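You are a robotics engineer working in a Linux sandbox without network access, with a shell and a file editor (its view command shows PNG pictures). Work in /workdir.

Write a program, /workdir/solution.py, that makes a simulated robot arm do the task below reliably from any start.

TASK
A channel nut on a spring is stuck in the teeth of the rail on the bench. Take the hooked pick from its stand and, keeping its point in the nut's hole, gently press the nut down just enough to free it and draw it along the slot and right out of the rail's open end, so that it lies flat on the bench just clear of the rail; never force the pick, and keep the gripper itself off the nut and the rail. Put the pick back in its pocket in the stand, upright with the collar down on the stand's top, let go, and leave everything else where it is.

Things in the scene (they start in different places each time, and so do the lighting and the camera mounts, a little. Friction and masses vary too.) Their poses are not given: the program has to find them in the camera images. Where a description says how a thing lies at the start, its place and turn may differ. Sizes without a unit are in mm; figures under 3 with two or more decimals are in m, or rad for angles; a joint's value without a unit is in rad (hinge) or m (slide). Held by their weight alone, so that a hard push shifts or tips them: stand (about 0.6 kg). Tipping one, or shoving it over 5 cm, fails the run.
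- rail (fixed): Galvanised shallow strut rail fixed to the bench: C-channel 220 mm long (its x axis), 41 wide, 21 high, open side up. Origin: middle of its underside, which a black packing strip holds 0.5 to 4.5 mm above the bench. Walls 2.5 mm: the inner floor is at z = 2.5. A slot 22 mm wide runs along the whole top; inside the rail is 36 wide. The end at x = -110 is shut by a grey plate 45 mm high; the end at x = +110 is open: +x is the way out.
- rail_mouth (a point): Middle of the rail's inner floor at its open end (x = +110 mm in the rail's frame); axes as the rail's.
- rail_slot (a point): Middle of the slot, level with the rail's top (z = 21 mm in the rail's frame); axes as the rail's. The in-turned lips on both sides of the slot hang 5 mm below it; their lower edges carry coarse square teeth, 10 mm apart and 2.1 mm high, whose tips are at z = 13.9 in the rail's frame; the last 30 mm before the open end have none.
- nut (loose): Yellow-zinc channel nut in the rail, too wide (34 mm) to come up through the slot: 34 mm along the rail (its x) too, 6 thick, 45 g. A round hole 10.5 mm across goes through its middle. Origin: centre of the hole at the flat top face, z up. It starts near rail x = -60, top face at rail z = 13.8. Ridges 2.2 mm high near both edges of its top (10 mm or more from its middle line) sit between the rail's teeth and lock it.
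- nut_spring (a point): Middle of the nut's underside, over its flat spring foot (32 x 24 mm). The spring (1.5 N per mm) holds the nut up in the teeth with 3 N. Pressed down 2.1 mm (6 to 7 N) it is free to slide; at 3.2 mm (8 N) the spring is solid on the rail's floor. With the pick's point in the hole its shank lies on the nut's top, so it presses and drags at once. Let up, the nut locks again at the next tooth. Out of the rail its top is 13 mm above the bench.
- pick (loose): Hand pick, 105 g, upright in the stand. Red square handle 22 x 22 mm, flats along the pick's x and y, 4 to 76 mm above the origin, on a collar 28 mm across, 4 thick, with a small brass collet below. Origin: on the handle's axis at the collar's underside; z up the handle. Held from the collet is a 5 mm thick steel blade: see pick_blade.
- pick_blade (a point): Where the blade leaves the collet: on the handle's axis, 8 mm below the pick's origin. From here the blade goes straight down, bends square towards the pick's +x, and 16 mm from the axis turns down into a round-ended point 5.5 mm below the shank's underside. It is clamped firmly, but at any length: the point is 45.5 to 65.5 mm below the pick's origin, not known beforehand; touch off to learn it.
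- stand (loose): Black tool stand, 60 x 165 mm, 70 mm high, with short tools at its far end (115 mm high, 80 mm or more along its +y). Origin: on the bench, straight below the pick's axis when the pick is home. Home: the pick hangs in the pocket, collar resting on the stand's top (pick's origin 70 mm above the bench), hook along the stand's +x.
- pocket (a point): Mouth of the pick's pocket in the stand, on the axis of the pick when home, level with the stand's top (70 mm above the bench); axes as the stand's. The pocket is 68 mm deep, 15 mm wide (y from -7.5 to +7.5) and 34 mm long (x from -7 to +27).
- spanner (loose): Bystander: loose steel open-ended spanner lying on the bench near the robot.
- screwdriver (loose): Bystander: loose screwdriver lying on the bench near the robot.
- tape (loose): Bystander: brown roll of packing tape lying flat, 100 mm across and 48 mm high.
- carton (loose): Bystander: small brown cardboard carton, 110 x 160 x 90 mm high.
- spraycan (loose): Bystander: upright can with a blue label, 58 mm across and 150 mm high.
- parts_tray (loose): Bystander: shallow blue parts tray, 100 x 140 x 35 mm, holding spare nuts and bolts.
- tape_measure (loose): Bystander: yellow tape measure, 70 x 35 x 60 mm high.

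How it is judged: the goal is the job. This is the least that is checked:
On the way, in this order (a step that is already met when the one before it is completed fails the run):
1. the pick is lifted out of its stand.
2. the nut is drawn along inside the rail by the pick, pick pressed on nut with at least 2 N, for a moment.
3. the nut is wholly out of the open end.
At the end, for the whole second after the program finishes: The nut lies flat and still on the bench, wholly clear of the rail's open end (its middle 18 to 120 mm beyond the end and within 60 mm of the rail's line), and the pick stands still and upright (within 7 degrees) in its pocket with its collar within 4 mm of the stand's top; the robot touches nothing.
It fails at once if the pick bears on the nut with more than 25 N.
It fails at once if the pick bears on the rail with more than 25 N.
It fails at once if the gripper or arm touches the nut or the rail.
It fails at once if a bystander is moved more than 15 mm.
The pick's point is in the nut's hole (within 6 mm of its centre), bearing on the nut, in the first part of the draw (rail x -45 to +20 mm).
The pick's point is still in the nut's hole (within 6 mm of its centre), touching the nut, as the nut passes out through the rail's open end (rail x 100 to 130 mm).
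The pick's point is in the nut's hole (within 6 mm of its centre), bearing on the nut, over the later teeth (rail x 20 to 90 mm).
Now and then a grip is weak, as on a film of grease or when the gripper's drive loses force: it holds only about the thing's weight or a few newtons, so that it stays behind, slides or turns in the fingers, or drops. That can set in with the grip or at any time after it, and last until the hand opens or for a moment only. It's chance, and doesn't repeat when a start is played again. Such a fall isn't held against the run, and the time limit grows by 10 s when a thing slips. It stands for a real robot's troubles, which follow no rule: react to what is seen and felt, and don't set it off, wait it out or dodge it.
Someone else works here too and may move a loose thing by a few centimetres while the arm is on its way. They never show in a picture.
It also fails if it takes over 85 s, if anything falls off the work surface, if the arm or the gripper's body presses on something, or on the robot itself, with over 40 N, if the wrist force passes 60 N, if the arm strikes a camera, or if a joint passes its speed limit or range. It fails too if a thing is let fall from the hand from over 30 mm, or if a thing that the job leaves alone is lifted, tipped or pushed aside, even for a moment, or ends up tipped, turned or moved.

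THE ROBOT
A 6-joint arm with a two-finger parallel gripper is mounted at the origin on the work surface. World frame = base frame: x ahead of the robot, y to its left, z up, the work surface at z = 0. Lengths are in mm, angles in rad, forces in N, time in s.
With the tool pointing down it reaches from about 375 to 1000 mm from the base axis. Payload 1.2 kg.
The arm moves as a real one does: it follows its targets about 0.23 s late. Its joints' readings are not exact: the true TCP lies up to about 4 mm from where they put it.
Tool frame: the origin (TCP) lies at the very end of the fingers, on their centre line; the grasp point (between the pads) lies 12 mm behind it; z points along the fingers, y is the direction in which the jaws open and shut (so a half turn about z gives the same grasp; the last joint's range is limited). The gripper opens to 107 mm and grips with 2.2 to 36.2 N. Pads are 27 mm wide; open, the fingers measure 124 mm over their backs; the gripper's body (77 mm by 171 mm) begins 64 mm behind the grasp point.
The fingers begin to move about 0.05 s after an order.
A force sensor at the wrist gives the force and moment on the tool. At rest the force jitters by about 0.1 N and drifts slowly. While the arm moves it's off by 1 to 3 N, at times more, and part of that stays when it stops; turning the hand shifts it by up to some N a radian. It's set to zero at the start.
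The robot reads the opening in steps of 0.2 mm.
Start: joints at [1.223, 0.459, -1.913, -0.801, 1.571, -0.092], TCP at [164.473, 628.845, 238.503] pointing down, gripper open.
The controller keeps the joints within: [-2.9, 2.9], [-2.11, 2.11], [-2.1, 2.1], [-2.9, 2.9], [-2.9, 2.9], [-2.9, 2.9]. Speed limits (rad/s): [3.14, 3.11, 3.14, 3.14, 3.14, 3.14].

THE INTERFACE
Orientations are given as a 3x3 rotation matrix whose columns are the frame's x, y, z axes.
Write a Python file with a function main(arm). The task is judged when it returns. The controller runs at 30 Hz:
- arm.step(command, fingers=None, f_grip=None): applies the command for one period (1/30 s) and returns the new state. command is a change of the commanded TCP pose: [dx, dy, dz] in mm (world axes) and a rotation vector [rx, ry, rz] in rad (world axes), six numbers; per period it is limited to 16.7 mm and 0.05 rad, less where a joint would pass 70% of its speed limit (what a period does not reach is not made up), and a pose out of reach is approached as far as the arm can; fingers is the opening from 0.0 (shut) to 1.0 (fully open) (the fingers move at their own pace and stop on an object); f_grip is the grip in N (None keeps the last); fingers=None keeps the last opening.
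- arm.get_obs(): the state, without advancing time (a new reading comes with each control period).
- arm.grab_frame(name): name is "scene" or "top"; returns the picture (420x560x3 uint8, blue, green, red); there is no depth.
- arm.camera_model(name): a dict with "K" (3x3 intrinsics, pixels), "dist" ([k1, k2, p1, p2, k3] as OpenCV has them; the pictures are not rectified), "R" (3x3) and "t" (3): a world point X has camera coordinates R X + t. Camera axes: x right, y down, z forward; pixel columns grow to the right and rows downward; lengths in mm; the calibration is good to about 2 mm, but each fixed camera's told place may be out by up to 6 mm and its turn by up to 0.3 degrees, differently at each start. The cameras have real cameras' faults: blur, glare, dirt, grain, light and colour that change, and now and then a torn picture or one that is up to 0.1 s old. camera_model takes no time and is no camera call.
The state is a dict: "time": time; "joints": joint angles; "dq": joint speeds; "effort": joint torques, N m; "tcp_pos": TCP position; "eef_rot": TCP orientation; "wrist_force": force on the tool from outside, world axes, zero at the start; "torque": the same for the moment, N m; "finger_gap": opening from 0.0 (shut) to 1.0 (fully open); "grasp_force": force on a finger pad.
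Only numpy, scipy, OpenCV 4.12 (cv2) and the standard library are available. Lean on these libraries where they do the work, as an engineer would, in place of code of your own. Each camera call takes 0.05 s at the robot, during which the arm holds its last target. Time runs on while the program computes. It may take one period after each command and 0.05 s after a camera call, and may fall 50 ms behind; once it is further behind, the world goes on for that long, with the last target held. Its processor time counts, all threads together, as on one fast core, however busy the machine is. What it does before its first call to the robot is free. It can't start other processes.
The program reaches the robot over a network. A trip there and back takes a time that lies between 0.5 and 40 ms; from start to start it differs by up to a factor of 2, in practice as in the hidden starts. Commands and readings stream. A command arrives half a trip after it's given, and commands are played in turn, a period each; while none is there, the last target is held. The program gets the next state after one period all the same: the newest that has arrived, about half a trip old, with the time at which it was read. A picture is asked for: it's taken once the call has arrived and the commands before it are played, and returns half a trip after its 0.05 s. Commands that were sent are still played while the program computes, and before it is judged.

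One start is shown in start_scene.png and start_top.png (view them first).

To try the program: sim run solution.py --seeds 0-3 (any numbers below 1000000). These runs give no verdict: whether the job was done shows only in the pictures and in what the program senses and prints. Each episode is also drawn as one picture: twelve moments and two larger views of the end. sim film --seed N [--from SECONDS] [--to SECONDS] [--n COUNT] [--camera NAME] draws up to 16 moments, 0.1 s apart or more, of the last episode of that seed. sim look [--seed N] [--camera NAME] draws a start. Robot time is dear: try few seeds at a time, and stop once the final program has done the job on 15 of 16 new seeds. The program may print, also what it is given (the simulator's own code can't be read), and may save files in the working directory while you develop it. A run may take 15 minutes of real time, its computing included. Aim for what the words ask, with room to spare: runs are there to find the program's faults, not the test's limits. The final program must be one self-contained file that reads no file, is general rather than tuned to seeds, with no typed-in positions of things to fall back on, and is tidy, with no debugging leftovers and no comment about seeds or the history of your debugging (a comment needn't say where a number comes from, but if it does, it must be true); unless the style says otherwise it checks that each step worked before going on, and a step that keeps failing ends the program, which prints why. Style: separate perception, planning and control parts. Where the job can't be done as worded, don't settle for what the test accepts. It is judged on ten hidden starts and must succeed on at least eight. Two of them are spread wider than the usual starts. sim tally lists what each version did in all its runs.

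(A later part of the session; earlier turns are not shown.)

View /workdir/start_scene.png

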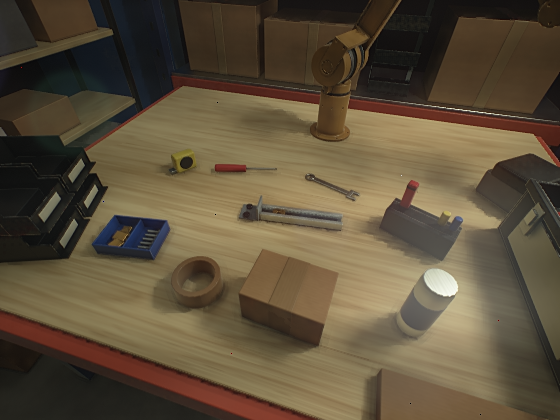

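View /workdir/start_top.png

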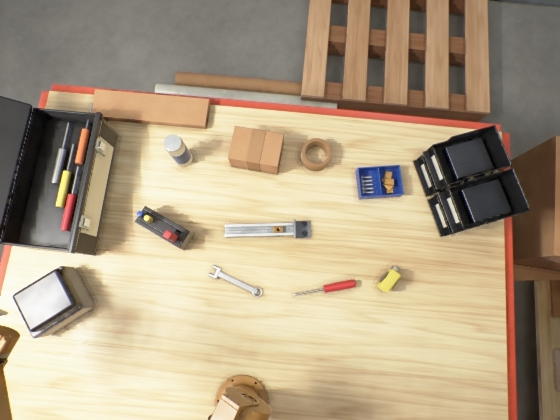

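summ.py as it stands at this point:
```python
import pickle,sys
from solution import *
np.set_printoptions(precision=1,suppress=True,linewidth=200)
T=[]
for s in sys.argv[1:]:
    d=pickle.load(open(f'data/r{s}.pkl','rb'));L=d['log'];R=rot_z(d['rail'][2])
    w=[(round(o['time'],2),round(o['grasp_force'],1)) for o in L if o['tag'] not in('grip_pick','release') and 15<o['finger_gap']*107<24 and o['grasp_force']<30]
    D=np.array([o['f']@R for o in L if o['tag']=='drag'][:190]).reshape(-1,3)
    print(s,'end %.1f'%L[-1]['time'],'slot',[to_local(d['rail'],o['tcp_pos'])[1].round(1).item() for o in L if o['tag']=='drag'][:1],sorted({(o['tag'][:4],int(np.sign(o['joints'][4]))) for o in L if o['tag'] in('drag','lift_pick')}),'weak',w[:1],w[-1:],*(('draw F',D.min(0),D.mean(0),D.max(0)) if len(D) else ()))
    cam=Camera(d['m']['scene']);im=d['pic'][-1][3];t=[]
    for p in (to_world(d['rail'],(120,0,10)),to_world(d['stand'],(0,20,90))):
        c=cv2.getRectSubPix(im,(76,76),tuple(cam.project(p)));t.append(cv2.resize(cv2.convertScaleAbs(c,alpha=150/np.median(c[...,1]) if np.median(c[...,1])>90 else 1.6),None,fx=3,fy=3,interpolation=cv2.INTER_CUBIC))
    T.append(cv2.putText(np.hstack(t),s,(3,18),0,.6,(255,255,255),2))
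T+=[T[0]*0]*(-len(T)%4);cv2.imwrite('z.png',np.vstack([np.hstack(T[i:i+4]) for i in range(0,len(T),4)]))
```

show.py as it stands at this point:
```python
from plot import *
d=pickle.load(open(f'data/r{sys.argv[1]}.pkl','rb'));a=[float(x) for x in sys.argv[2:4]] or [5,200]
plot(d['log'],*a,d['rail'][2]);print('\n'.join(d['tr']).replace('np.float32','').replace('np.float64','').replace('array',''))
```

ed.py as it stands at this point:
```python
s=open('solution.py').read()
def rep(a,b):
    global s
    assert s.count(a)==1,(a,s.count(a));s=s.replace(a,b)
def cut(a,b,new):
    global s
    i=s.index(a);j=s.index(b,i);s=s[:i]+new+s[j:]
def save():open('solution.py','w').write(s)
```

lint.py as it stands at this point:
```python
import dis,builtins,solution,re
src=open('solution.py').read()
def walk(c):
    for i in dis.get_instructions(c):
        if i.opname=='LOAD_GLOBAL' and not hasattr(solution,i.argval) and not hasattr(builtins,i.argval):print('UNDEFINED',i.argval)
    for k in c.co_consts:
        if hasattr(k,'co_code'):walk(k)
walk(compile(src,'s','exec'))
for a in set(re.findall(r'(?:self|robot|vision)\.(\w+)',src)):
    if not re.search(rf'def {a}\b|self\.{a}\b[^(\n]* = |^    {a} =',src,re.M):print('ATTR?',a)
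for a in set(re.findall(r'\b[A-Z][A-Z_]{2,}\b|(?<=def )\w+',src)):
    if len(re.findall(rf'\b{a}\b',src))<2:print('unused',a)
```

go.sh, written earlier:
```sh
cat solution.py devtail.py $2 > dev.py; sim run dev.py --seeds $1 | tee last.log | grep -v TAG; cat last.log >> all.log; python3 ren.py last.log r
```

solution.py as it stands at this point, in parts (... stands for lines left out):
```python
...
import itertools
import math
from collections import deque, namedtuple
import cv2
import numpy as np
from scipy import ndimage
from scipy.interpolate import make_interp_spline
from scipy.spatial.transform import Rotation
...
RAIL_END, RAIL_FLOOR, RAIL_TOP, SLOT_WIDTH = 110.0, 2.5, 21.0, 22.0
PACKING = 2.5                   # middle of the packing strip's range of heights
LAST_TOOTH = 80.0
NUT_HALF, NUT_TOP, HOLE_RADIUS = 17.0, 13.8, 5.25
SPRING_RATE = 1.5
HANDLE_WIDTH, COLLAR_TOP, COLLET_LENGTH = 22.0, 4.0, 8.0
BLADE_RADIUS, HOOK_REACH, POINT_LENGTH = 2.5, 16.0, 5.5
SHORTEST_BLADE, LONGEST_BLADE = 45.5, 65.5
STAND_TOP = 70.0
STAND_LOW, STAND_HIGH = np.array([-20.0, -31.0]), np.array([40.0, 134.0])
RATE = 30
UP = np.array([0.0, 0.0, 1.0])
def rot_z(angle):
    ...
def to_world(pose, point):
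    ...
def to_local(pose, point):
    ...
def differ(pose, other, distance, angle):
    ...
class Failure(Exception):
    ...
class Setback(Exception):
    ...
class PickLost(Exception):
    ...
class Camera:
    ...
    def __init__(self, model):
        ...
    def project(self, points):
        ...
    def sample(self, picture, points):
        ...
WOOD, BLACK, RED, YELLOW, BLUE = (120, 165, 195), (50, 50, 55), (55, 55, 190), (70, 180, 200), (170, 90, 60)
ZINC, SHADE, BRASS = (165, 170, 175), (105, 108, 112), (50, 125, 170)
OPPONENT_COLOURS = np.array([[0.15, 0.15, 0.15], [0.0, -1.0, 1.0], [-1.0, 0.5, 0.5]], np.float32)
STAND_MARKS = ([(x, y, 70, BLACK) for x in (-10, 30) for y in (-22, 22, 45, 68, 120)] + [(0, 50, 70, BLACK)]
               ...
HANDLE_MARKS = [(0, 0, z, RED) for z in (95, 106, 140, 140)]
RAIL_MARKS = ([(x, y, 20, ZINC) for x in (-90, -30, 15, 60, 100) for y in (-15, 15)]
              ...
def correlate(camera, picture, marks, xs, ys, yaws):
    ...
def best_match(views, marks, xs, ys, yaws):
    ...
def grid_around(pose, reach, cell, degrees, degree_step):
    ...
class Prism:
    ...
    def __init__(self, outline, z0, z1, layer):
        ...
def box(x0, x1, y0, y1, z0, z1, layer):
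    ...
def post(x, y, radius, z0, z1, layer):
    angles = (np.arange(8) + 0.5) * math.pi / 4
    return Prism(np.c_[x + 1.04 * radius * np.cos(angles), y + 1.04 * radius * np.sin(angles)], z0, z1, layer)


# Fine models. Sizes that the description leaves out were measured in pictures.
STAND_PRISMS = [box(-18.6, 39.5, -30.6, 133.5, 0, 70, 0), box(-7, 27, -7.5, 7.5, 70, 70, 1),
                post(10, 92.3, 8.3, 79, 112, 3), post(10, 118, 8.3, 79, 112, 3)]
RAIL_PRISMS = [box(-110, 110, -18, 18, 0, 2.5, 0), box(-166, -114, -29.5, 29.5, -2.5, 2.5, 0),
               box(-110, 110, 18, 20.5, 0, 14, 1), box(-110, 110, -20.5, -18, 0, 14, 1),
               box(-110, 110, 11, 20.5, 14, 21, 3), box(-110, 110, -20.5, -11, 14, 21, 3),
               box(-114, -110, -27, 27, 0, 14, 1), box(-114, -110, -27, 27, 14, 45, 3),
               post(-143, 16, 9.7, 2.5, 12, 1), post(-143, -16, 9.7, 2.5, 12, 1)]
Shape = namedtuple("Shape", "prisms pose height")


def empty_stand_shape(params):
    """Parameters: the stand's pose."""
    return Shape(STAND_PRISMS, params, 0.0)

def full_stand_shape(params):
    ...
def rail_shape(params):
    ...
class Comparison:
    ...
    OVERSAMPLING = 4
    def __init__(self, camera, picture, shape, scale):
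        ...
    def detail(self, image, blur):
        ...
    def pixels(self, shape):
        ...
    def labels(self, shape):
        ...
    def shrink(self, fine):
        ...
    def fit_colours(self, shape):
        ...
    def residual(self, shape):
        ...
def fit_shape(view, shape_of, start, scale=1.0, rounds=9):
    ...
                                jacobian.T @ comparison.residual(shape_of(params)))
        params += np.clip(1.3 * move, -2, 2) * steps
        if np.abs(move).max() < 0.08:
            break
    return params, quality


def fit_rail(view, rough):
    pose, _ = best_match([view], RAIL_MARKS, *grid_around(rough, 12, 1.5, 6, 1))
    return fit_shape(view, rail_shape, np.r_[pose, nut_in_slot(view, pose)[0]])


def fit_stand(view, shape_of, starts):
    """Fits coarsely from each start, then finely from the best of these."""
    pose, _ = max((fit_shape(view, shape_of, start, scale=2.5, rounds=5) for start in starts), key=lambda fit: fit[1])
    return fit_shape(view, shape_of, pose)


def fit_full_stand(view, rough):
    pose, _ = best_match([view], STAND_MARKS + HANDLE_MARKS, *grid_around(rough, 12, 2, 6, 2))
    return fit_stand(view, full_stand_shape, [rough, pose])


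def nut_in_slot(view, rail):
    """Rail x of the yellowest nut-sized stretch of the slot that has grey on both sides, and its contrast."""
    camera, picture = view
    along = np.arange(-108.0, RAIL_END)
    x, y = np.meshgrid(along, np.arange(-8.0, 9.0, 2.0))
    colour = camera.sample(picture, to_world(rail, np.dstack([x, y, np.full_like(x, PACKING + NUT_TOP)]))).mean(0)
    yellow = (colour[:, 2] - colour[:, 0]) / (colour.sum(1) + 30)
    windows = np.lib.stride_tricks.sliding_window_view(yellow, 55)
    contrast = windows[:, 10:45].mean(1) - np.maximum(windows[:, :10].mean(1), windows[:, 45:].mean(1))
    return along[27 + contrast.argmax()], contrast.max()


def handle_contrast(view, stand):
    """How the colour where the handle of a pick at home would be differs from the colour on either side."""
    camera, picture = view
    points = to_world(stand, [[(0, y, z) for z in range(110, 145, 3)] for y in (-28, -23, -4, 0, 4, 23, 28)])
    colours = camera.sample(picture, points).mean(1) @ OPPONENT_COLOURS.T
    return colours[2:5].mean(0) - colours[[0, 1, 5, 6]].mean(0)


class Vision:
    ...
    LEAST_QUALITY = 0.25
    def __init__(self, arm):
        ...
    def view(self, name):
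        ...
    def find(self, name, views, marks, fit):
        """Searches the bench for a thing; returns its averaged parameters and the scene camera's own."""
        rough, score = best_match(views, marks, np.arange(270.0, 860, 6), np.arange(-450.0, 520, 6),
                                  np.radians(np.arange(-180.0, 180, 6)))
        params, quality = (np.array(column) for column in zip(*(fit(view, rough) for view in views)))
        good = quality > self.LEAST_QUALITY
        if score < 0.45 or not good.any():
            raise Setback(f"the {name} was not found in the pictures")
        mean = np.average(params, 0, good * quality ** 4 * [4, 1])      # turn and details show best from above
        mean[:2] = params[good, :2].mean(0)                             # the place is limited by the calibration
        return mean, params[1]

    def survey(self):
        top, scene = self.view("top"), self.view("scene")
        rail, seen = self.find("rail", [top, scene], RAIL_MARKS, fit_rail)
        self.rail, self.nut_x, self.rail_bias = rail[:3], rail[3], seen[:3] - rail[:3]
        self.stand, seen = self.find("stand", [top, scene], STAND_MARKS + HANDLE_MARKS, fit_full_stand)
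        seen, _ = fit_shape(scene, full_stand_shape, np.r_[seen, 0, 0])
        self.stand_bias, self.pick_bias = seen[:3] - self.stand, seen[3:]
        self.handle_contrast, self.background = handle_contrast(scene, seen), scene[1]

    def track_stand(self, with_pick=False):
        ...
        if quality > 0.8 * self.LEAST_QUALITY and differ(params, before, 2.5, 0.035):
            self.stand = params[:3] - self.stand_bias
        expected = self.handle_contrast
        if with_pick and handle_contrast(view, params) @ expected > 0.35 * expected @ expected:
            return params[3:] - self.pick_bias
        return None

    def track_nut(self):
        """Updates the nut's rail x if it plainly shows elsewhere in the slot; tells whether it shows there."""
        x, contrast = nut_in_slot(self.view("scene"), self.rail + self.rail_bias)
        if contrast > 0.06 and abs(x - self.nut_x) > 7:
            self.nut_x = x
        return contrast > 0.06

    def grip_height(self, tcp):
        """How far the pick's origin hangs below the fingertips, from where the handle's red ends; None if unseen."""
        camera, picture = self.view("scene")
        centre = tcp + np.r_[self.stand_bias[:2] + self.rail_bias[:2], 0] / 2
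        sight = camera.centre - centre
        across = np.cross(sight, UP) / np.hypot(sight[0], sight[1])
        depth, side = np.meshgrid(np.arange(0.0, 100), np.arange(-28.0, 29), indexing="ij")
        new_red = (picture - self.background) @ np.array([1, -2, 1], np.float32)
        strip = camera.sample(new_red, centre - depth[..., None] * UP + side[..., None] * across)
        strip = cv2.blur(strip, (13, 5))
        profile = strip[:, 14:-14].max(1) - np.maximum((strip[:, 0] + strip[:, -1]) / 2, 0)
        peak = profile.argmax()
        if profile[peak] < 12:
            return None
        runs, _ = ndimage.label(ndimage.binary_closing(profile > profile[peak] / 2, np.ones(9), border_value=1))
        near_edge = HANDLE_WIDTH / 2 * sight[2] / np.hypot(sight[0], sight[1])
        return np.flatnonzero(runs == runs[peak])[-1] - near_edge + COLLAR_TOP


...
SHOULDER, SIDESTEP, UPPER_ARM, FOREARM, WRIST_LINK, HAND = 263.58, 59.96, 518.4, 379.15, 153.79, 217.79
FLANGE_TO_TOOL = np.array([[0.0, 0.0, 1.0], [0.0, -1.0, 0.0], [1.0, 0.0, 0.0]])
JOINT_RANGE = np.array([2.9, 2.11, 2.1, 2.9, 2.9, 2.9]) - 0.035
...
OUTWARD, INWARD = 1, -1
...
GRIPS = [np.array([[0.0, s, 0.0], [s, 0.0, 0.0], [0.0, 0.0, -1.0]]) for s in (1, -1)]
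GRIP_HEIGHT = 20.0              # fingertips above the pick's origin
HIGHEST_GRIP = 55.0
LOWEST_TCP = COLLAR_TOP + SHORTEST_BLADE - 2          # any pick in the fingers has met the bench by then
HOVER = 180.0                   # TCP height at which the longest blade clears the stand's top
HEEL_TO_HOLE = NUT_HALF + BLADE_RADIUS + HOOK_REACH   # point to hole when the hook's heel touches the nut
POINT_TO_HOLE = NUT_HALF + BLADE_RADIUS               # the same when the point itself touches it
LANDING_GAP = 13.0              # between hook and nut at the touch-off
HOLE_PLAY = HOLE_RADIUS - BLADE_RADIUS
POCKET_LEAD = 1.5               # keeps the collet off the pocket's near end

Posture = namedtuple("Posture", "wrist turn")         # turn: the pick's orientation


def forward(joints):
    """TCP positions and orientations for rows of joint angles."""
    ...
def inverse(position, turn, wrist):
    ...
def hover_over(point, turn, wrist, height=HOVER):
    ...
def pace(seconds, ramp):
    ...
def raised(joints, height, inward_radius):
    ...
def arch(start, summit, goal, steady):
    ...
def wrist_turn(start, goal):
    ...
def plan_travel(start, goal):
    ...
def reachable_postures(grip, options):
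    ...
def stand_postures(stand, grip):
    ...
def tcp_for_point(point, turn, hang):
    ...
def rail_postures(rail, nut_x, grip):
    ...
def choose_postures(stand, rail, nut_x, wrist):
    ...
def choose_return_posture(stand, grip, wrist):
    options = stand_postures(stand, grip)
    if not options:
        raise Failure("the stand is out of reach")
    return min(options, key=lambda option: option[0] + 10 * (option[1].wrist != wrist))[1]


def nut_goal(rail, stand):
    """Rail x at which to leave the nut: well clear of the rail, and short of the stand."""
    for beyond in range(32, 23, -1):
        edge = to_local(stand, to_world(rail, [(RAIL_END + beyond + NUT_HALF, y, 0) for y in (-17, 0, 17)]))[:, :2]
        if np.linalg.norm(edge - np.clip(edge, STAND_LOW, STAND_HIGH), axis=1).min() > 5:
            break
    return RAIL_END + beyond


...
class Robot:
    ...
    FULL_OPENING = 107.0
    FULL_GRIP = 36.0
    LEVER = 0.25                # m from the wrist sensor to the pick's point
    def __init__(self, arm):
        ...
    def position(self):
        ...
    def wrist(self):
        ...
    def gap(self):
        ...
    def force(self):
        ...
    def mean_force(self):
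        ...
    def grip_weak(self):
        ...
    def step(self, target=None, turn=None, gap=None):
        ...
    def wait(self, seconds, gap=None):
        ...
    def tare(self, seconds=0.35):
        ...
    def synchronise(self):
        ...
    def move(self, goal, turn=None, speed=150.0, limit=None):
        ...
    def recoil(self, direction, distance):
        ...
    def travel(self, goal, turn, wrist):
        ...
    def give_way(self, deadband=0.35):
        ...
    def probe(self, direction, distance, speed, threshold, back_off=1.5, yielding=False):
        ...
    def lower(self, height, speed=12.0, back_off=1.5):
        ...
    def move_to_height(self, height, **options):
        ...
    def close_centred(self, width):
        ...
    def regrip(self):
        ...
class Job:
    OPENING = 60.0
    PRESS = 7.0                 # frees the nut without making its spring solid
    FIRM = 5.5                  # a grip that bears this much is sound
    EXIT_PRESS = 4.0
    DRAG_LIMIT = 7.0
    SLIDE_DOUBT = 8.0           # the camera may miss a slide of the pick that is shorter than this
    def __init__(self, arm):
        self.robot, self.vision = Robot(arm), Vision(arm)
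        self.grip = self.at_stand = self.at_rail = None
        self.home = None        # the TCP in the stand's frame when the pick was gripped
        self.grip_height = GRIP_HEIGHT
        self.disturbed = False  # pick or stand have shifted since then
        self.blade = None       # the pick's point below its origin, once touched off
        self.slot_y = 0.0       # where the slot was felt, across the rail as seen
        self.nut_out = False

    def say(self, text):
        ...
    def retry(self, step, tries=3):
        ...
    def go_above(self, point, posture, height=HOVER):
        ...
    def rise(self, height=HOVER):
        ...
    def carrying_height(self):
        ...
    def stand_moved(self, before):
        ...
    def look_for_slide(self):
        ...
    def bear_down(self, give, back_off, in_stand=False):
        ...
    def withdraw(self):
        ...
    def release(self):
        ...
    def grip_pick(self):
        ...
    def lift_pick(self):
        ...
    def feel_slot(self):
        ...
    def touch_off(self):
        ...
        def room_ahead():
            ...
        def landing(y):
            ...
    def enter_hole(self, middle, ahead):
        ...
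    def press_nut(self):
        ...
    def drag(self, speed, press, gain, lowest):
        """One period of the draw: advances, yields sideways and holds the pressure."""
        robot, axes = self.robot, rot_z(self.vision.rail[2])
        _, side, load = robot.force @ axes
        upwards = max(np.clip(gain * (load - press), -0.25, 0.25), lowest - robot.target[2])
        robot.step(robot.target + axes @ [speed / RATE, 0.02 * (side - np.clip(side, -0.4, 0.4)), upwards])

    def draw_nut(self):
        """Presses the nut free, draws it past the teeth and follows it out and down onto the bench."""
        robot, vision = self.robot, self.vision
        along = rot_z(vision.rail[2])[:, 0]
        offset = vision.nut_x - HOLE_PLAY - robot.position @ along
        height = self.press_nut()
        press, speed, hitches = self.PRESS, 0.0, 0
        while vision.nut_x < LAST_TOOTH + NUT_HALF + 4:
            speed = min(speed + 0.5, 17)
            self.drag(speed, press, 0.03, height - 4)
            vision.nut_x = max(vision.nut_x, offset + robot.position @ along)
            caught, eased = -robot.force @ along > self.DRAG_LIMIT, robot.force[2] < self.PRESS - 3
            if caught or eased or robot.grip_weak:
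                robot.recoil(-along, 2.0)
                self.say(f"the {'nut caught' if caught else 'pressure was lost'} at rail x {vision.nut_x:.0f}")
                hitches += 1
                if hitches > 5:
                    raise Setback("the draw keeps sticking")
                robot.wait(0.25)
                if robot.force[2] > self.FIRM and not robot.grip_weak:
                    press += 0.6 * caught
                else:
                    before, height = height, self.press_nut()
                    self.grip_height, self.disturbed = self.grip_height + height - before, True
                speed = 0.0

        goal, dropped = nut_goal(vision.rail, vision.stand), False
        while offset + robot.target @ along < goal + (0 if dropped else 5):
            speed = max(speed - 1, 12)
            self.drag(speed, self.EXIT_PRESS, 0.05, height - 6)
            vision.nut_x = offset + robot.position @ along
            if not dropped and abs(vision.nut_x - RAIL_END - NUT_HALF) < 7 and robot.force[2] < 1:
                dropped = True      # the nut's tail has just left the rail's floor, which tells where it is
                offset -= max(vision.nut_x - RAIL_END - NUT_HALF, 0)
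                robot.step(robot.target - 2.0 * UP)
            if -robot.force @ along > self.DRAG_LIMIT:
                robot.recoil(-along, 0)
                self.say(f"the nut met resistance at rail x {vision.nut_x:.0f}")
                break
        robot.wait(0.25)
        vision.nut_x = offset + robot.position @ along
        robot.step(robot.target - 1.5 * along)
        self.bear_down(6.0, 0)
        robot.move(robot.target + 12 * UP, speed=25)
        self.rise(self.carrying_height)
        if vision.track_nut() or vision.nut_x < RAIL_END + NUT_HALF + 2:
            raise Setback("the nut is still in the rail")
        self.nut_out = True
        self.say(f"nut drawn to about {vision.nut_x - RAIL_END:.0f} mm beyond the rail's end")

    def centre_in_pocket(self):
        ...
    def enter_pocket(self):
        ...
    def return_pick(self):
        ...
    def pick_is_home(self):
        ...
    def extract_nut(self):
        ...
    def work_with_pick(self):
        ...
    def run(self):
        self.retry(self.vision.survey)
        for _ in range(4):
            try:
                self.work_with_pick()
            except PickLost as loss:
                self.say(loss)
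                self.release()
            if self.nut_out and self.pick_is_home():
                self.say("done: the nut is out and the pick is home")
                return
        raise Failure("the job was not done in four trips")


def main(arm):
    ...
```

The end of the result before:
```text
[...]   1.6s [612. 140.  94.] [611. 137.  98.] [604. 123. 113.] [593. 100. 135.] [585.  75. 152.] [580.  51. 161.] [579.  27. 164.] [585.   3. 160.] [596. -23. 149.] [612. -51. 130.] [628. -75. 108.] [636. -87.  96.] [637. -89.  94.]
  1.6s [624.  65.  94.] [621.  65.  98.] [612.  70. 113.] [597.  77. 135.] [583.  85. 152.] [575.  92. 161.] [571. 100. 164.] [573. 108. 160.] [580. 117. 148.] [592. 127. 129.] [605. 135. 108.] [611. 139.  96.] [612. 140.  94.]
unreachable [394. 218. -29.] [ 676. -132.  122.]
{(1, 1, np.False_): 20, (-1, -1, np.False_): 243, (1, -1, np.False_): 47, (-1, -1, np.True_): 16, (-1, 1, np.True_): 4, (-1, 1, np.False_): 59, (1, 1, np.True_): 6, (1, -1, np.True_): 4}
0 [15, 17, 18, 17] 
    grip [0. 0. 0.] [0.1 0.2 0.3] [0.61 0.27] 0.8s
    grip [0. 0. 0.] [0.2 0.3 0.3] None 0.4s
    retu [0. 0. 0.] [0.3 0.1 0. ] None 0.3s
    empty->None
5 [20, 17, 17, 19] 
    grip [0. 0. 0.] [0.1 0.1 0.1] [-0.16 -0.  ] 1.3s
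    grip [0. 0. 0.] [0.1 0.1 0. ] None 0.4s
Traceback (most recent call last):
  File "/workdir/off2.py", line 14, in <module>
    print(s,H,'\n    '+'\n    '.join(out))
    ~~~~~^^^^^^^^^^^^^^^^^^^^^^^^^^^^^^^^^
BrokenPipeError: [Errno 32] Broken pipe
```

```bash
cd /workdir; bash go.sh 22,31,35,49; python3 summ.py 22 31 35 49
```

View /workdir/z.png

```text
seed 22: ran (60.38 s, 3.31 s of it while the program computed)
  peaks (forces smoothed over 0.04 s; joint_speed as a share of its limit): {'wrist_N': 7.97, 'joint_speed': 0.56}
  printed:
     12.4 s: pick lifted
     30.1 s: point in the hole, blade about 49 mm long
     47.1 s: nut drawn to about 32 mm beyond the rail's end
     58.2 s: done: the nut is out and the pick is home
seed 31: ran (64.08 s, 2.43 s of it while the program computed)
  peaks (forces smoothed over 0.04 s; joint_speed as a share of its limit): {'wrist_N': 7.61, 'joint_speed': 0.54}
  printed:
     12.0 s: pick lifted
     31.4 s: point in the hole, blade about 48 mm long
     48.5 s: nut drawn to about 32 mm beyond the rail's end
     62.0 s: done: the nut is out and the pick is home
seed 35: ran (59.94 s, 2.4 s of it while the program computed)
  peaks (forces smoothed over 0.04 s; joint_speed as a share of its limit): {'wrist_N': 8.22, 'joint_speed': 0.53}
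  printed:
      9.9 s: pick lifted
     28.2 s: point in the hole, blade about 53 mm long
     45.2 s: nut drawn to about 32 mm beyond the rail's end
     58.1 s: done: the nut is out and the pick is home
seed 49: ran (57.02 s, 2.18 s of it while the program computed)
  peaks (forces smoothed over 0.04 s; joint_speed as a share of its limit): {'wrist_N': 8.68, 'joint_speed': 0.56}
  printed:
     11.9 s: pick lifted
     27.4 s: point in the hole, blade about 60 mm long
     44.3 s: nut drawn to about 32 mm beyond the rail's end
     55.0 s: done: the nut is out and the pick is home
seed 22 drawn, picture: /workdir/pics/film_64_22.png
seed 31 drawn, picture: /workdir/pics/film_64_31.png
seed 35 drawn, picture: /workdir/pics/film_64_35.png
seed 49 drawn, picture: /workdir/pics/film_64_49.png
4 run
22 end 58.2 slot [-6.0] [('drag', -1), ('lift', -1)] weak [] [] draw F [-1.5 -0.8  6.5] [-1.3  0.1  7.1] [-0.1  0.2  9.5]
31 end 62.0 slot [0.9] [('drag', 1), ('lift', -1)] weak [] [] draw F [-1.7 -0.1  6.4] [-1.3  0.   7.1] [0.1 0.4 8.4]
35 end 58.1 slot [-4.4] [('drag', -1), ('lift', 1)] weak [] [] draw F [-1.7 -0.6  6.5] [-1.2  0.1  7.1] [-0.1  0.2  9.6]
49 end 55.0 slot [-1.6] [('drag', -1), ('lift', -1)] weak [] [] draw F [-2.  -1.   6.3] [-1.5 -0.   7.1] [0.1 0.1 9.8]
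```

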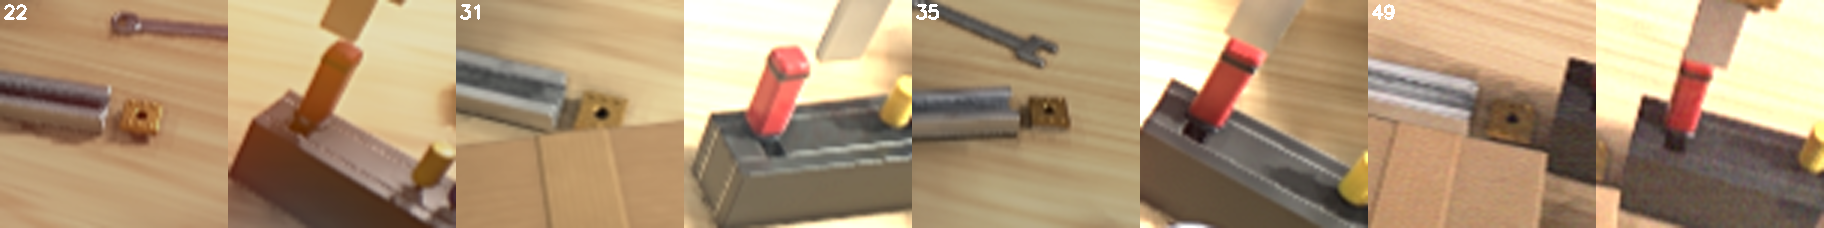

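```bash
cd /workdir; sed -i 's/speed + 0.5, 17)/speed + 0.6, 22)/' solution.py; cat > inj_base.py <<'E'

_main2 = main
def inject(when, hide):
    global main
    def main(arm):
        class A:
            weak = False; todo = list(when); n = 0
            def __getattr__(s, k): return getattr(arm, k)
            def step(s, c, fingers=None, f_grip=None):
                import sys
                f = sys._getframe(); names = []
                while f: names.append(f.f_code.co_name); f = f.f_back
                if s.todo and s.todo[0][0] in names:
                    s.n += 1
                    if s.n > s.todo[0][1]: print('INJECT', s.todo.pop(0)); s.weak = True; s.n = 0
                if s.weak and fingers is not None and fingers * 107 > 26: s.weak = False
                o = dict(arm.step(c, fingers=fingers, f_grip=2.2 if s.weak else f_grip))
                if s.weak and hide: o['grasp_force'] = 36.
                return o
        _main2(A())
def slot(y):
    i = Job.__init__
    def f(s, a): i(s, a); s.slot_y = y
    Job.__init__ = f
E
(cat inj_base.py; echo "inject([('drag',90)],True); slot(11)") > injA.py
(cat inj_base.py; cat <<'E'
inject([('feel_slot',150)],False)
_d=Job.drag;once=[]
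def drag(s,*a):
    if s.vision.nut_x>70 and not once: once.append(1);raise Setback('INJECTED')
    _d(s,*a)
Job.drag=drag
E
) > injB.py
(cat inj_base.py; echo "inject([('lift_pick',0),('return_pick',20)],False); slot(-17)") > injC.py
bash go.sh 2 injA.py; bash go.sh 3 injB.py; bash go.sh 4 injC.py; python3 summ.py 2 3 4; python3 show.py 2 14 70 >/dev/null
```

View /workdir/z.png

View /workdir/p.png

```text
seed 2: ran (63.44 s, 2.9 s of it while the program computed)
  peaks (forces smoothed over 0.04 s; joint_speed as a share of its limit): {'wrist_N': 8.07, 'joint_speed': 0.56}
  printed:
     11.8 s: pick lifted
     29.3 s: point in the hole, blade about 52 mm long
    INJECT ('drag', 90)
     33.4 s: the pressure was lost at rail x -13
     34.8 s: the grip is weak; gripping afresh
     48.0 s: nut drawn to about 32 mm beyond the rail's end
     61.1 s: done: the nut is out and the pick is home
seed 2 drawn, picture: /workdir/pics/film_65_2.png
1 run
seed 3: ran (77.88 s, 2.76 s of it while the program computed)
  peaks (forces smoothed over 0.04 s; joint_speed as a share of its limit): {'wrist_N': 8.8, 'joint_speed': 0.57}
  printed:
     12.3 s: pick lifted
    INJECT ('feel_slot', 150)
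     21.5 s: the slot's lips were not felt
     22.2 s: the grip is weak; gripping afresh
     31.2 s: point in the hole, blade about 56 mm long
     39.2 s: INJECTED
     54.5 s: point in the hole, blade about 56 mm long
     62.7 s: nut drawn to about 32 mm beyond the rail's end
     76.1 s: done: the nut is out and the pick is home
seed 3 drawn, picture: /workdir/pics/film_66_3.png
1 run
seed 4: ran (55.96 s, 3.02 s of it while the program computed)
  peaks (forces smoothed over 0.04 s; joint_speed as a share of its limit): {'wrist_N': 8.16, 'joint_speed': 0.57}
  printed:
    INJECT ('lift_pick', 0)
     10.9 s: the grip is weak; gripping afresh
     13.1 s: pick lifted
     27.6 s: point in the hole, blade about 60 mm long
     42.4 s: nut drawn to about 32 mm beyond the rail's end
    INJECT ('return_pick', 20)
     53.8 s: done: the nut is out and the pick is home
seed 4 drawn, picture: /workdir/pics/film_67_4.png
1 run
2 end 61.1 slot [2.2] [('drag', -1), ('lift', -1)] weak [(34.89, 0.0)] [(35.06, 8.2)] draw F [-1.3 -0.1  3.5] [-1.   0.   6.9] [0.  0.2 7.6]
3 end 76.1 slot [-3.0] [('drag', -1), ('lift', -1)] weak [(21.51, 2.2)] [(22.48, 20.6)] draw F [-1.5 -0.7  6.3] [-1.1  0.1  7.1] [-0.   0.2 10.2]
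4 end 53.8 slot [-9.7] [('drag', -1), ('lift', -1)] weak [(10.3, 2.2)] [(52.27, 2.2)] draw F [-1.8 -0.   6.4] [-1.5  0.1  7. ] [-0.   0.2  7.6]
```

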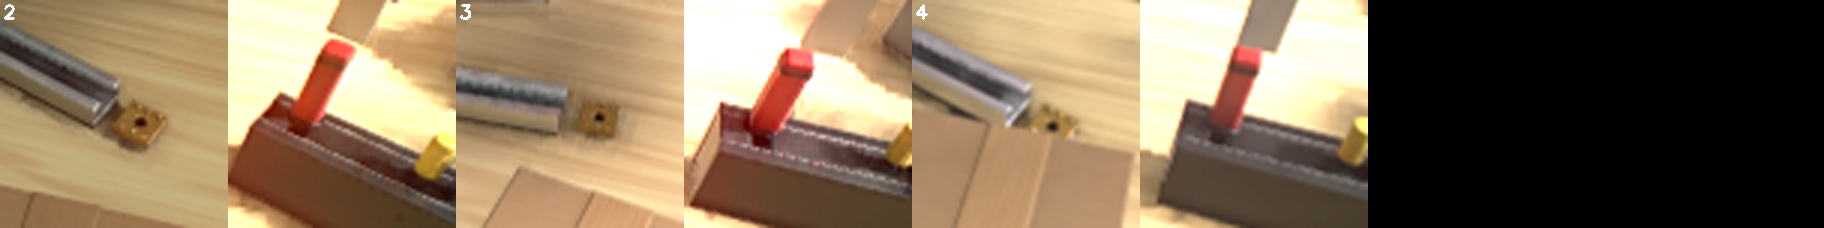

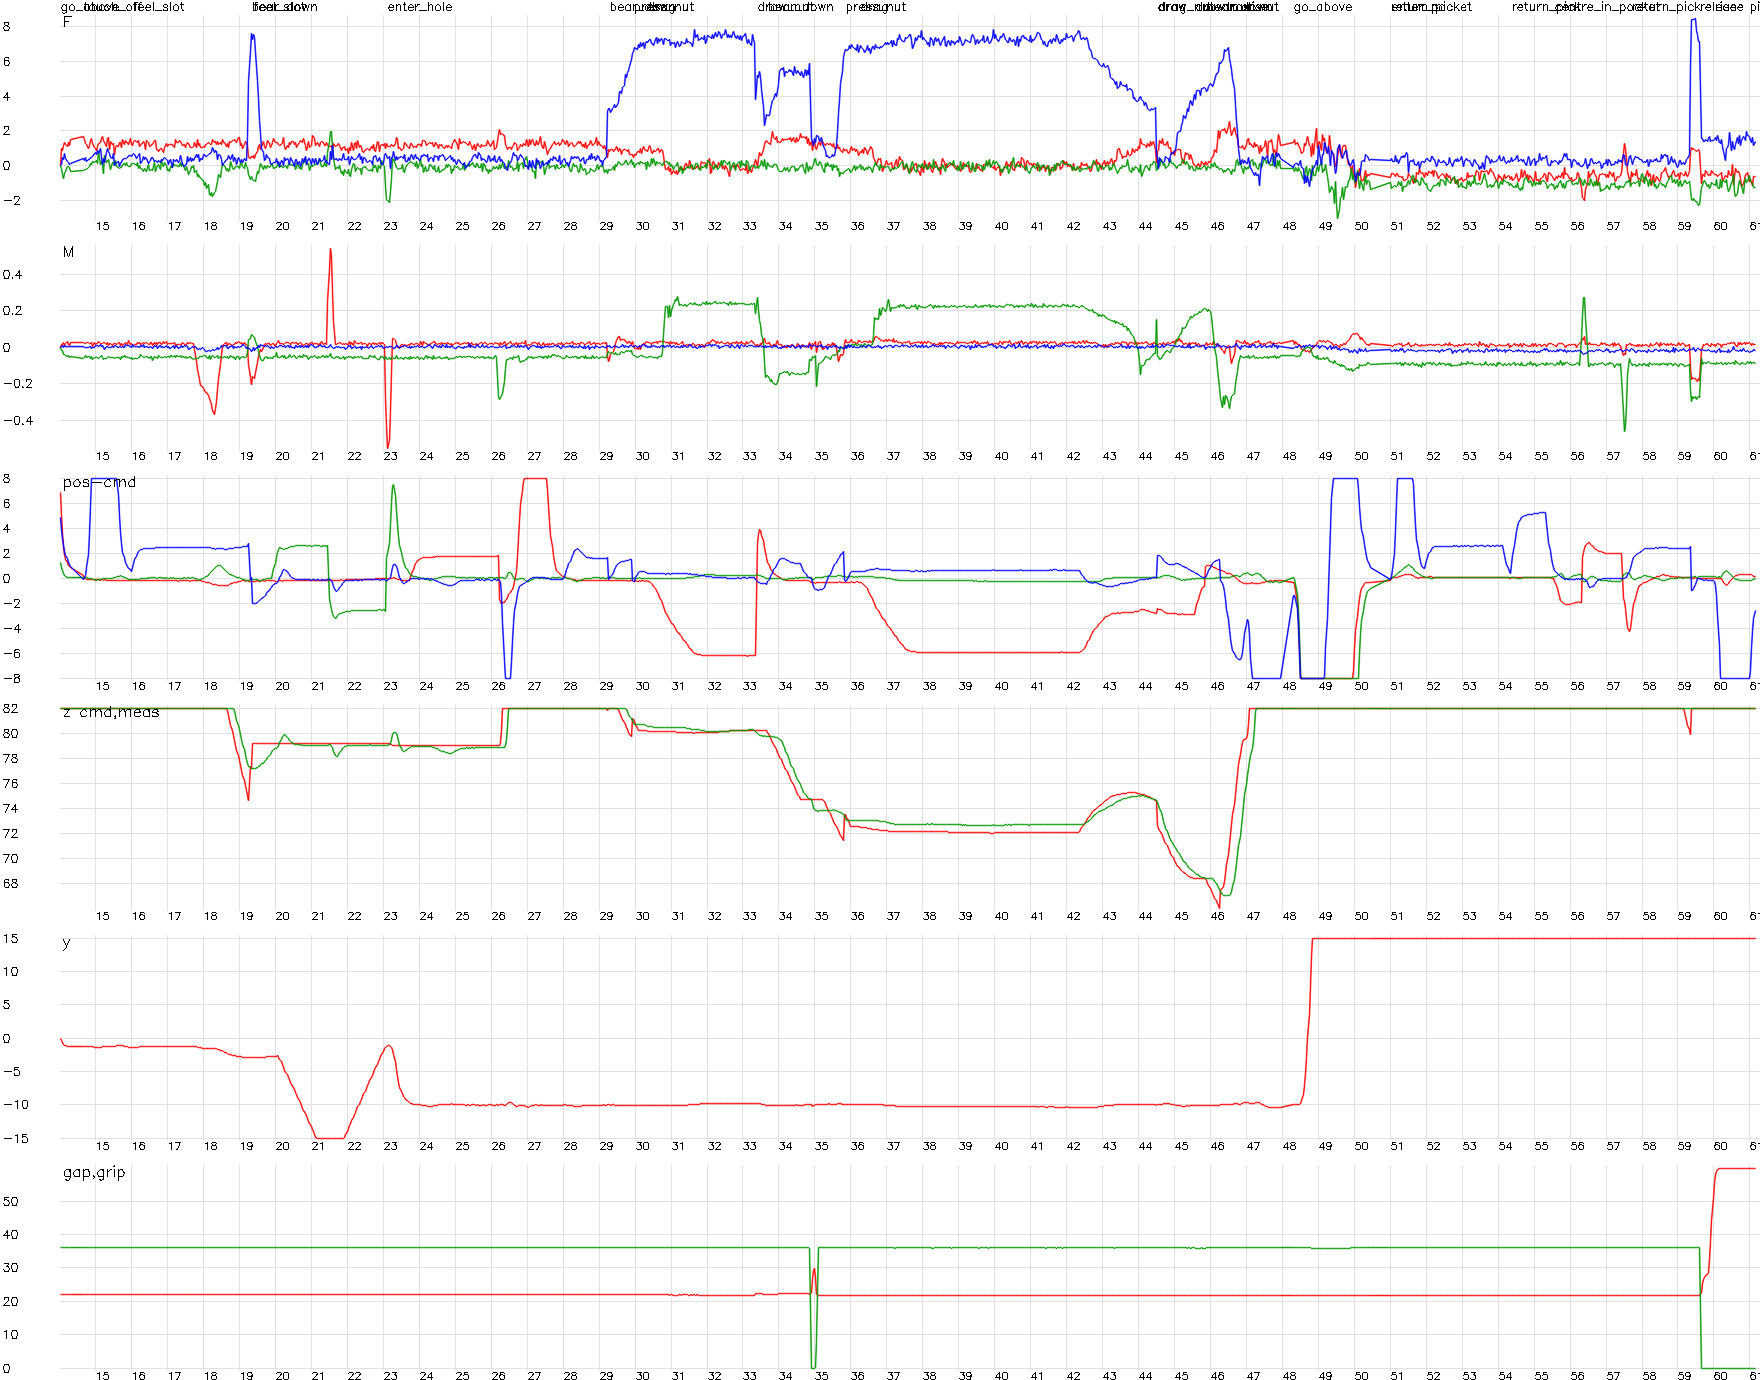

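```bash
cd /workdir; cp solution.py backup/sol_b.py; cat > edit_b.py <<'E'
from ed import *
cut("def fit_rail","def fit_stand",'''def nut_likeness(view, rail):
    """For each of NUT_PLACES, how much yellower a nut's length of slot is than the slot on both sides of it."""
    camera, picture = view
    x, y = np.meshgrid(np.arange(NUT_PLACES[0] - 27, NUT_PLACES[-1] + 28), np.arange(-8.0, 9.0, 2.0))
    colour = camera.sample(picture, to_world(rail, np.dstack([x, y, np.full_like(x, PACKING + NUT_TOP)]))).mean(0)
    yellow = (colour[:, 2] - colour[:, 0]) / (colour.sum(1) + 30)
    windows = np.lib.stride_tricks.sliding_window_view(yellow, 55)
    return windows[:, 10:45].mean(1) - np.maximum(windows[:, :10].mean(1), windows[:, 45:].mean(1))


def fit_rail(view, rough):
    pose, _ = best_match([view], RAIL_MARKS, *grid_around(rough, 12, 1.5, 6, 1))
    return fit_shape(view, rail_shape, np.r_[pose, NUT_PLACES[nut_likeness(view, pose).argmax()]])


''')
cut("def nut_in_slot","def handle_contrast","")
rep('Shape = namedtuple(','NUT_PLACES = np.arange(-81.0, 83.0)       # the values of rail x at which the nut is looked for\nShape = namedtuple(')
rep("returns its averaged parameters and the scene camera's own","returns its averaged pose and each camera's own")
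rep("# turn and details show best from above","# the turn shows best from above")
rep("return mean, params[1]","return mean[:3], params[:, :3]")
cut('        rail, seen = self.find("rail"',"        seen, _ = fit_shape",'''        self.rail, (from_top, seen) = self.find("rail", [top, scene], RAIL_MARKS, fit_rail)
        self.rail_bias = seen - self.rail
        likeness = np.maximum(nut_likeness(top, from_top), 0) + np.maximum(nut_likeness(scene, seen), 0) / 2
        if likeness.max() < 0.02:
            raise Setback("the nut was not found in the rail")
        self.nut_x = NUT_PLACES[likeness.argmax()]
        self.stand, (_, seen) = self.find("stand", [top, scene], STAND_MARKS + HANDLE_MARKS, fit_full_stand)
''')
cut("    def track_nut","    def grip_height",'''    def track_nut(self):
        """Updates the nut's rail x if it has gone from there and plainly shows elsewhere in the slot."""
        likeness = nut_likeness(self.view("scene"), self.rail + self.rail_bias)
        here = likeness[np.abs(NUT_PLACES - self.nut_x) < 5].max(initial=0)
        if likeness.max() > max(0.06, 3 * here):
            self.nut_x = NUT_PLACES[likeness.argmax()]

''')
rep("        if vision.track_nut() or vision.nut_x < RAIL_END + NUT_HALF + 2:","        if not dropped:\n            vision.track_nut()\n        if vision.nut_x < RAIL_END + NUT_HALF + 2:")
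cut("    def draw_nut","        goal, dropped",'''    def draw_past_teeth(self, offset):
        """Draws the pressed nut past the last tooth. Returns the TCP height at which its spring gives a firm load.

        The nut's rail x is the offset plus the TCP's place along the rail.
        """
        robot, vision = self.robot, self.vision
        along = rot_z(vision.rail[2])[:, 0]
        height = self.press_nut()
        press, speed, hitches = self.PRESS, 0.0, 0
        while vision.nut_x < LAST_TOOTH + NUT_HALF + 4:
            speed = min(speed + 0.6, 22)
            self.drag(speed, press, 0.03, height - 5)
            vision.nut_x = max(vision.nut_x, offset + robot.position @ along)
            caught = -robot.force @ along > self.DRAG_LIMIT
            sliding = robot.position[2] < height - 3.5
            if not (caught or sliding or robot.grip_weak or robot.force[2] < self.PRESS - 3):
                continue
            robot.recoil(-along, 2.0)
            self.say(f"the {'nut caught' if caught else 'pressure was lost'} at rail x {vision.nut_x:.0f}")
            speed, hitches = 0.0, hitches + 1
            if hitches > 5:
                raise Setback("the draw keeps sticking")
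            robot.wait(0.25)
            if sliding:
                robot.regrip()
            if robot.force[2] > self.FIRM and not robot.grip_weak:
                press += 0.6 * caught
            else:
                before, height = height, self.press_nut()
                self.grip_height, self.disturbed = self.grip_height + height - before, True
        return height

    def draw_nut(self):
        """Draws the nut along the rail, follows it out and down onto the bench, and lifts the pick off it."""
        robot, vision = self.robot, self.vision
        along = rot_z(vision.rail[2])[:, 0]
        offset = vision.nut_x - HOLE_PLAY - robot.position @ along
        height = self.draw_past_teeth(offset)
''')
rep("goal + (0 if dropped else 5)","goal + (0 if dropped else 3)")
rep('''        self.retry(self.vision.survey)
''','''        self.retry(self.vision.survey)
        self.slot_y = expected_slot_y(self.vision.rail)
''')
rep("def nut_goal(",'''def expected_slot_y(rail):
    """Where across the seen rail to feel for the slot first."""
    return REACH_SHORTFALL * rot_z(rail[2])[:2, 1] @ rail[:2] / np.linalg.norm(rail[:2])


def nut_goal(''')
rep("POCKET_LEAD = 1.5 ","REACH_SHORTFALL = 3.0           # on average the slot is felt about this much further from the base than it is seen\nPOCKET_LEAD = 1.5 ")
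rep("# where the slot was felt, across the rail as seen","# where the slot is, across the rail as seen")
save()
E
python3 edit_b.py && python3 lint.py | grep -v 'unused [A-Z]'; OMP_NUM_THREADS=1 python3 off.py | awk -F']' '{print substr($2,1,6)}' | tr '\n' ' '
sed -i '/^def slot/,$d' inj_base.py
(cat inj_base.py; cat <<'E'
expected_slot_y=lambda r:17.
_rp=rail_postures
rail_postures=lambda *a:[o for o in _rp(*a) if o[1].turn[2,1]<-.07]
E
) > injD.py
(cat inj_base.py; cat <<'E'
expected_slot_y=lambda r:-23.
_sp=stand_postures
stand_postures=lambda *a:[o for o in _sp(*a) if o[0]>5]
E
) > injE.py
python3 -c "import solution; solution.main" && { bash go.sh 2 injD.py; bash go.sh 4 injE.py; python3 summ.py 2 4; }
```

View /workdir/z.png

```text
unused main
 -57.0  -60.0  -58.0  -59.0  -59.0  -59.0  -58.0  -59.0  -59.0  -59.0  -58.0  -59.0  -59.0  -56.0  -59.0  -60.0  -58.0  -59.0  -58.0  -58.0  -60.0  -60.0  -60.0  -60.0  -59.0  -59.0  -56.0  -58.0  -57.0  -60.0  -59.0  -59.0  -59.0  -59.0  -57.0  -59.0  -59.0  -60.0  -60.0  -58.0  -57.0  -58.0  -60.0  -60.0  -57.0  -58.0  -58.0  -57.0 seed 2: stopped at 0.00 s: the program stopped with an error, or used up its computing time (0.0 s)
  peaks (forces smoothed over 0.04 s; joint_speed as a share of its limit): {'wrist_N': 0.0, 'joint_speed': 0.0}
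  printed:
    Traceback (most recent call last):
      File "/workdir/dev.py", line 1192, in main
        trace(None, 'fit_shape'); trace(None, 'nut_in_slot'); trace(Vision, 'grip_height'); trace(Robot, 'probe')
                                  ~~~~~^^^^^^^^^^^^^^^^^^^^^
      File "/workdir/dev.py", line 1188, in trace
        f = getattr(c, n) if c else globals()[n]
                                    ~~~~~~~~~^^^
    KeyError: 'nut_in_slot'
1 run
seed 4: stopped at 0.00 s: the program stopped with an error, or used up its computing time (0.0 s)
  peaks (forces smoothed over 0.04 s; joint_speed as a share of its limit): {'wrist_N': 0.0, 'joint_speed': 0.0}
  printed:
    Traceback (most recent call last):
      File "/workdir/dev.py", line 1192, in main
        trace(None, 'fit_shape'); trace(None, 'nut_in_slot'); trace(Vision, 'grip_height'); trace(Robot, 'probe')
                                  ~~~~~^^^^^^^^^^^^^^^^^^^^^
      File "/workdir/dev.py", line 1188, in trace
        f = getattr(c, n) if c else globals()[n]
                                    ~~~~~~~~~^^^
    KeyError: 'nut_in_slot'
1 run
2 end 61.1 slot [2.2] [('drag', -1), ('lift', -1)] weak [(34.89, 0.0)] [(35.06, 8.2)] draw F [-1.3 -0.1  3.5] [-1.   0.   6.9] [0.  0.2 7.6]
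4 end 53.8 slot [-9.7] [('drag', -1), ('lift', -1)] weak [(10.3, 2.2)] [(52.27, 2.2)] draw F [-1.8 -0.   6.4] [-1.5  0.1  7. ] [-0.   0.2  7.6]
```

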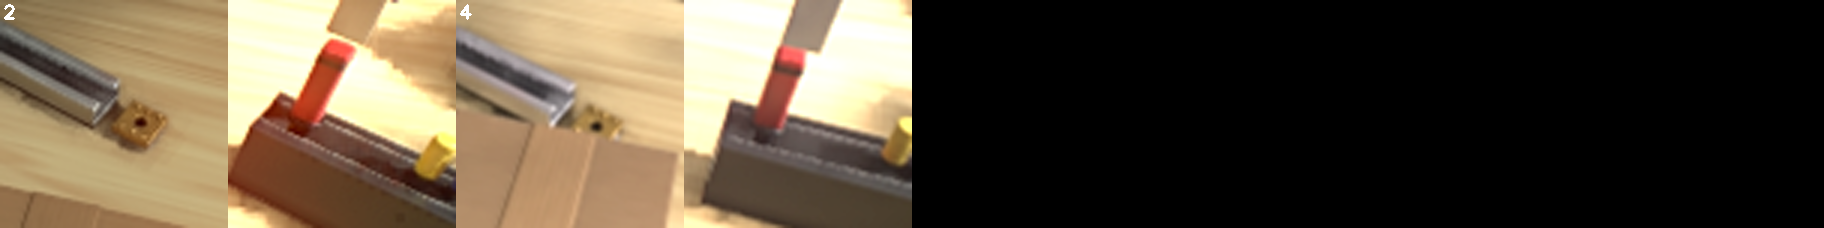

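```bash
cd /workdir; sed -i "s/ trace(None, 'nut_in_slot');//" devtail.py; bash go.sh 2 injD.py; bash go.sh 4 injE.py; python3 summ.py 2 4; python3 show.py 4 | grep probe
```

View /workdir/z.png

```text
seed 2: ran (43.21 s, 2.19 s of it while the program computed)
  peaks (forces smoothed over 0.04 s; joint_speed as a share of its limit): {'wrist_N': 7.99, 'joint_speed': 0.56}
  printed:
     12.2 s: pick lifted
     21.1 s: the slot's lips were not felt
     32.6 s: point in the hole, blade about 52 mm long
    Traceback (most recent call last):
      File "/workdir/dev.py", line 1194, in main
        try: _main(arm)
             ~~~~~^^^^^
      File "/workdir/dev.py", line 1161, in main
        job.run()
        ~~~~~~~^^
      File "/workdir/dev.py", line 1148, in run
        self.work_with_pick()
        ~~~~~~~~~~~~~~~~~~~^^
      File "/workdir/dev.py", line 1135, in work_with_pick
        self.extract_nut()
        ~~~~~~~~~~~~~~~~^^
      File "/workdir/dev.py", line 1120, in extract_nut
        self.draw_nut()
        ~~~~~~~~~~~~~^^
      File "/workdir/dev.py", line 1028, in draw_nut
        speed = max(speed - 1, 12)
                    ^^^^^
    UnboundLocalError: cannot access local variable 'speed' where it is not associated with a value
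    
seed 2 drawn, picture: /workdir/pics/film_70_2.png
1 run
seed 4: ran (47.58 s, 2.16 s of it while the program computed)
  peaks (forces smoothed over 0.04 s; joint_speed as a share of its limit): {'wrist_N': 7.5, 'joint_speed': 0.56}
  printed:
     12.0 s: pick lifted
     20.0 s: the slot's lips were not felt
     25.5 s: the slot's lips were not felt
     37.0 s: point in the hole, blade about 60 mm long
    Traceback (most recent call last):
      File "/workdir/dev.py", line 1194, in main
        try: _main(arm)
             ~~~~~^^^^^
      File "/workdir/dev.py", line 1161, in main
        job.run()
        ~~~~~~~^^
      File "/workdir/dev.py", line 1148, in run
        self.work_with_pick()
        ~~~~~~~~~~~~~~~~~~~^^
      File "/workdir/dev.py", line 1135, in work_with_pick
        self.extract_nut()
        ~~~~~~~~~~~~~~~~^^
      File "/workdir/dev.py", line 1120, in extract_nut
        self.draw_nut()
        ~~~~~~~~~~~~~^^
      File "/workdir/dev.py", line 1028, in draw_nut
        speed = max(speed - 1, 12)
                    ^^^^^
    UnboundLocalError: cannot access local variable 'speed' where it is not associated with a value
    
seed 4 drawn, picture: /workdir/pics/film_71_4.png
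1 run
2 end 41.9 slot [6.7] [('drag', -1), ('lift', -1)] weak [] [] draw F [-1.2 -0.7  6.5] [-1.1 -0.5  7. ] [ 0.  -0.1  7.6]
4 end 46.3 slot [-8.5] [('drag', -1), ('lift', -1)] weak [] [] draw F [-1.7 -0.2  6.5] [-1.5  0.   7. ] [-0.1  0.1  7.6]
10.6 bear_down probe [521.22 248.8   89.7 ]
17.0 feel_slot probe [ 586.34 -132.81  103.15]
17.1 bear_down probe [ 586.25 -132.85  102.95]
19.4 feel_slot probe None
22.5 feel_slot probe [ 597.76 -136.42   77.66]
22.6 bear_down probe [ 597.68 -136.48   77.47]
25.0 feel_slot probe None
29.0 feel_slot probe [ 575.89 -129.42   84.72]
29.0 bear_down probe [ 575.8  -129.46   84.44]
30.2 feel_slot probe [ 580.6  -131.06   86.44]
31.8 feel_slot probe [ 564.42 -125.58   86.35]
33.9 enter_hole probe [ 569.03 -139.02   86.01]
37.0 enter_hole probe [ 558.04 -172.99   90.63]
37.6 bear_down probe [ 558.07 -173.05   88.36]
```

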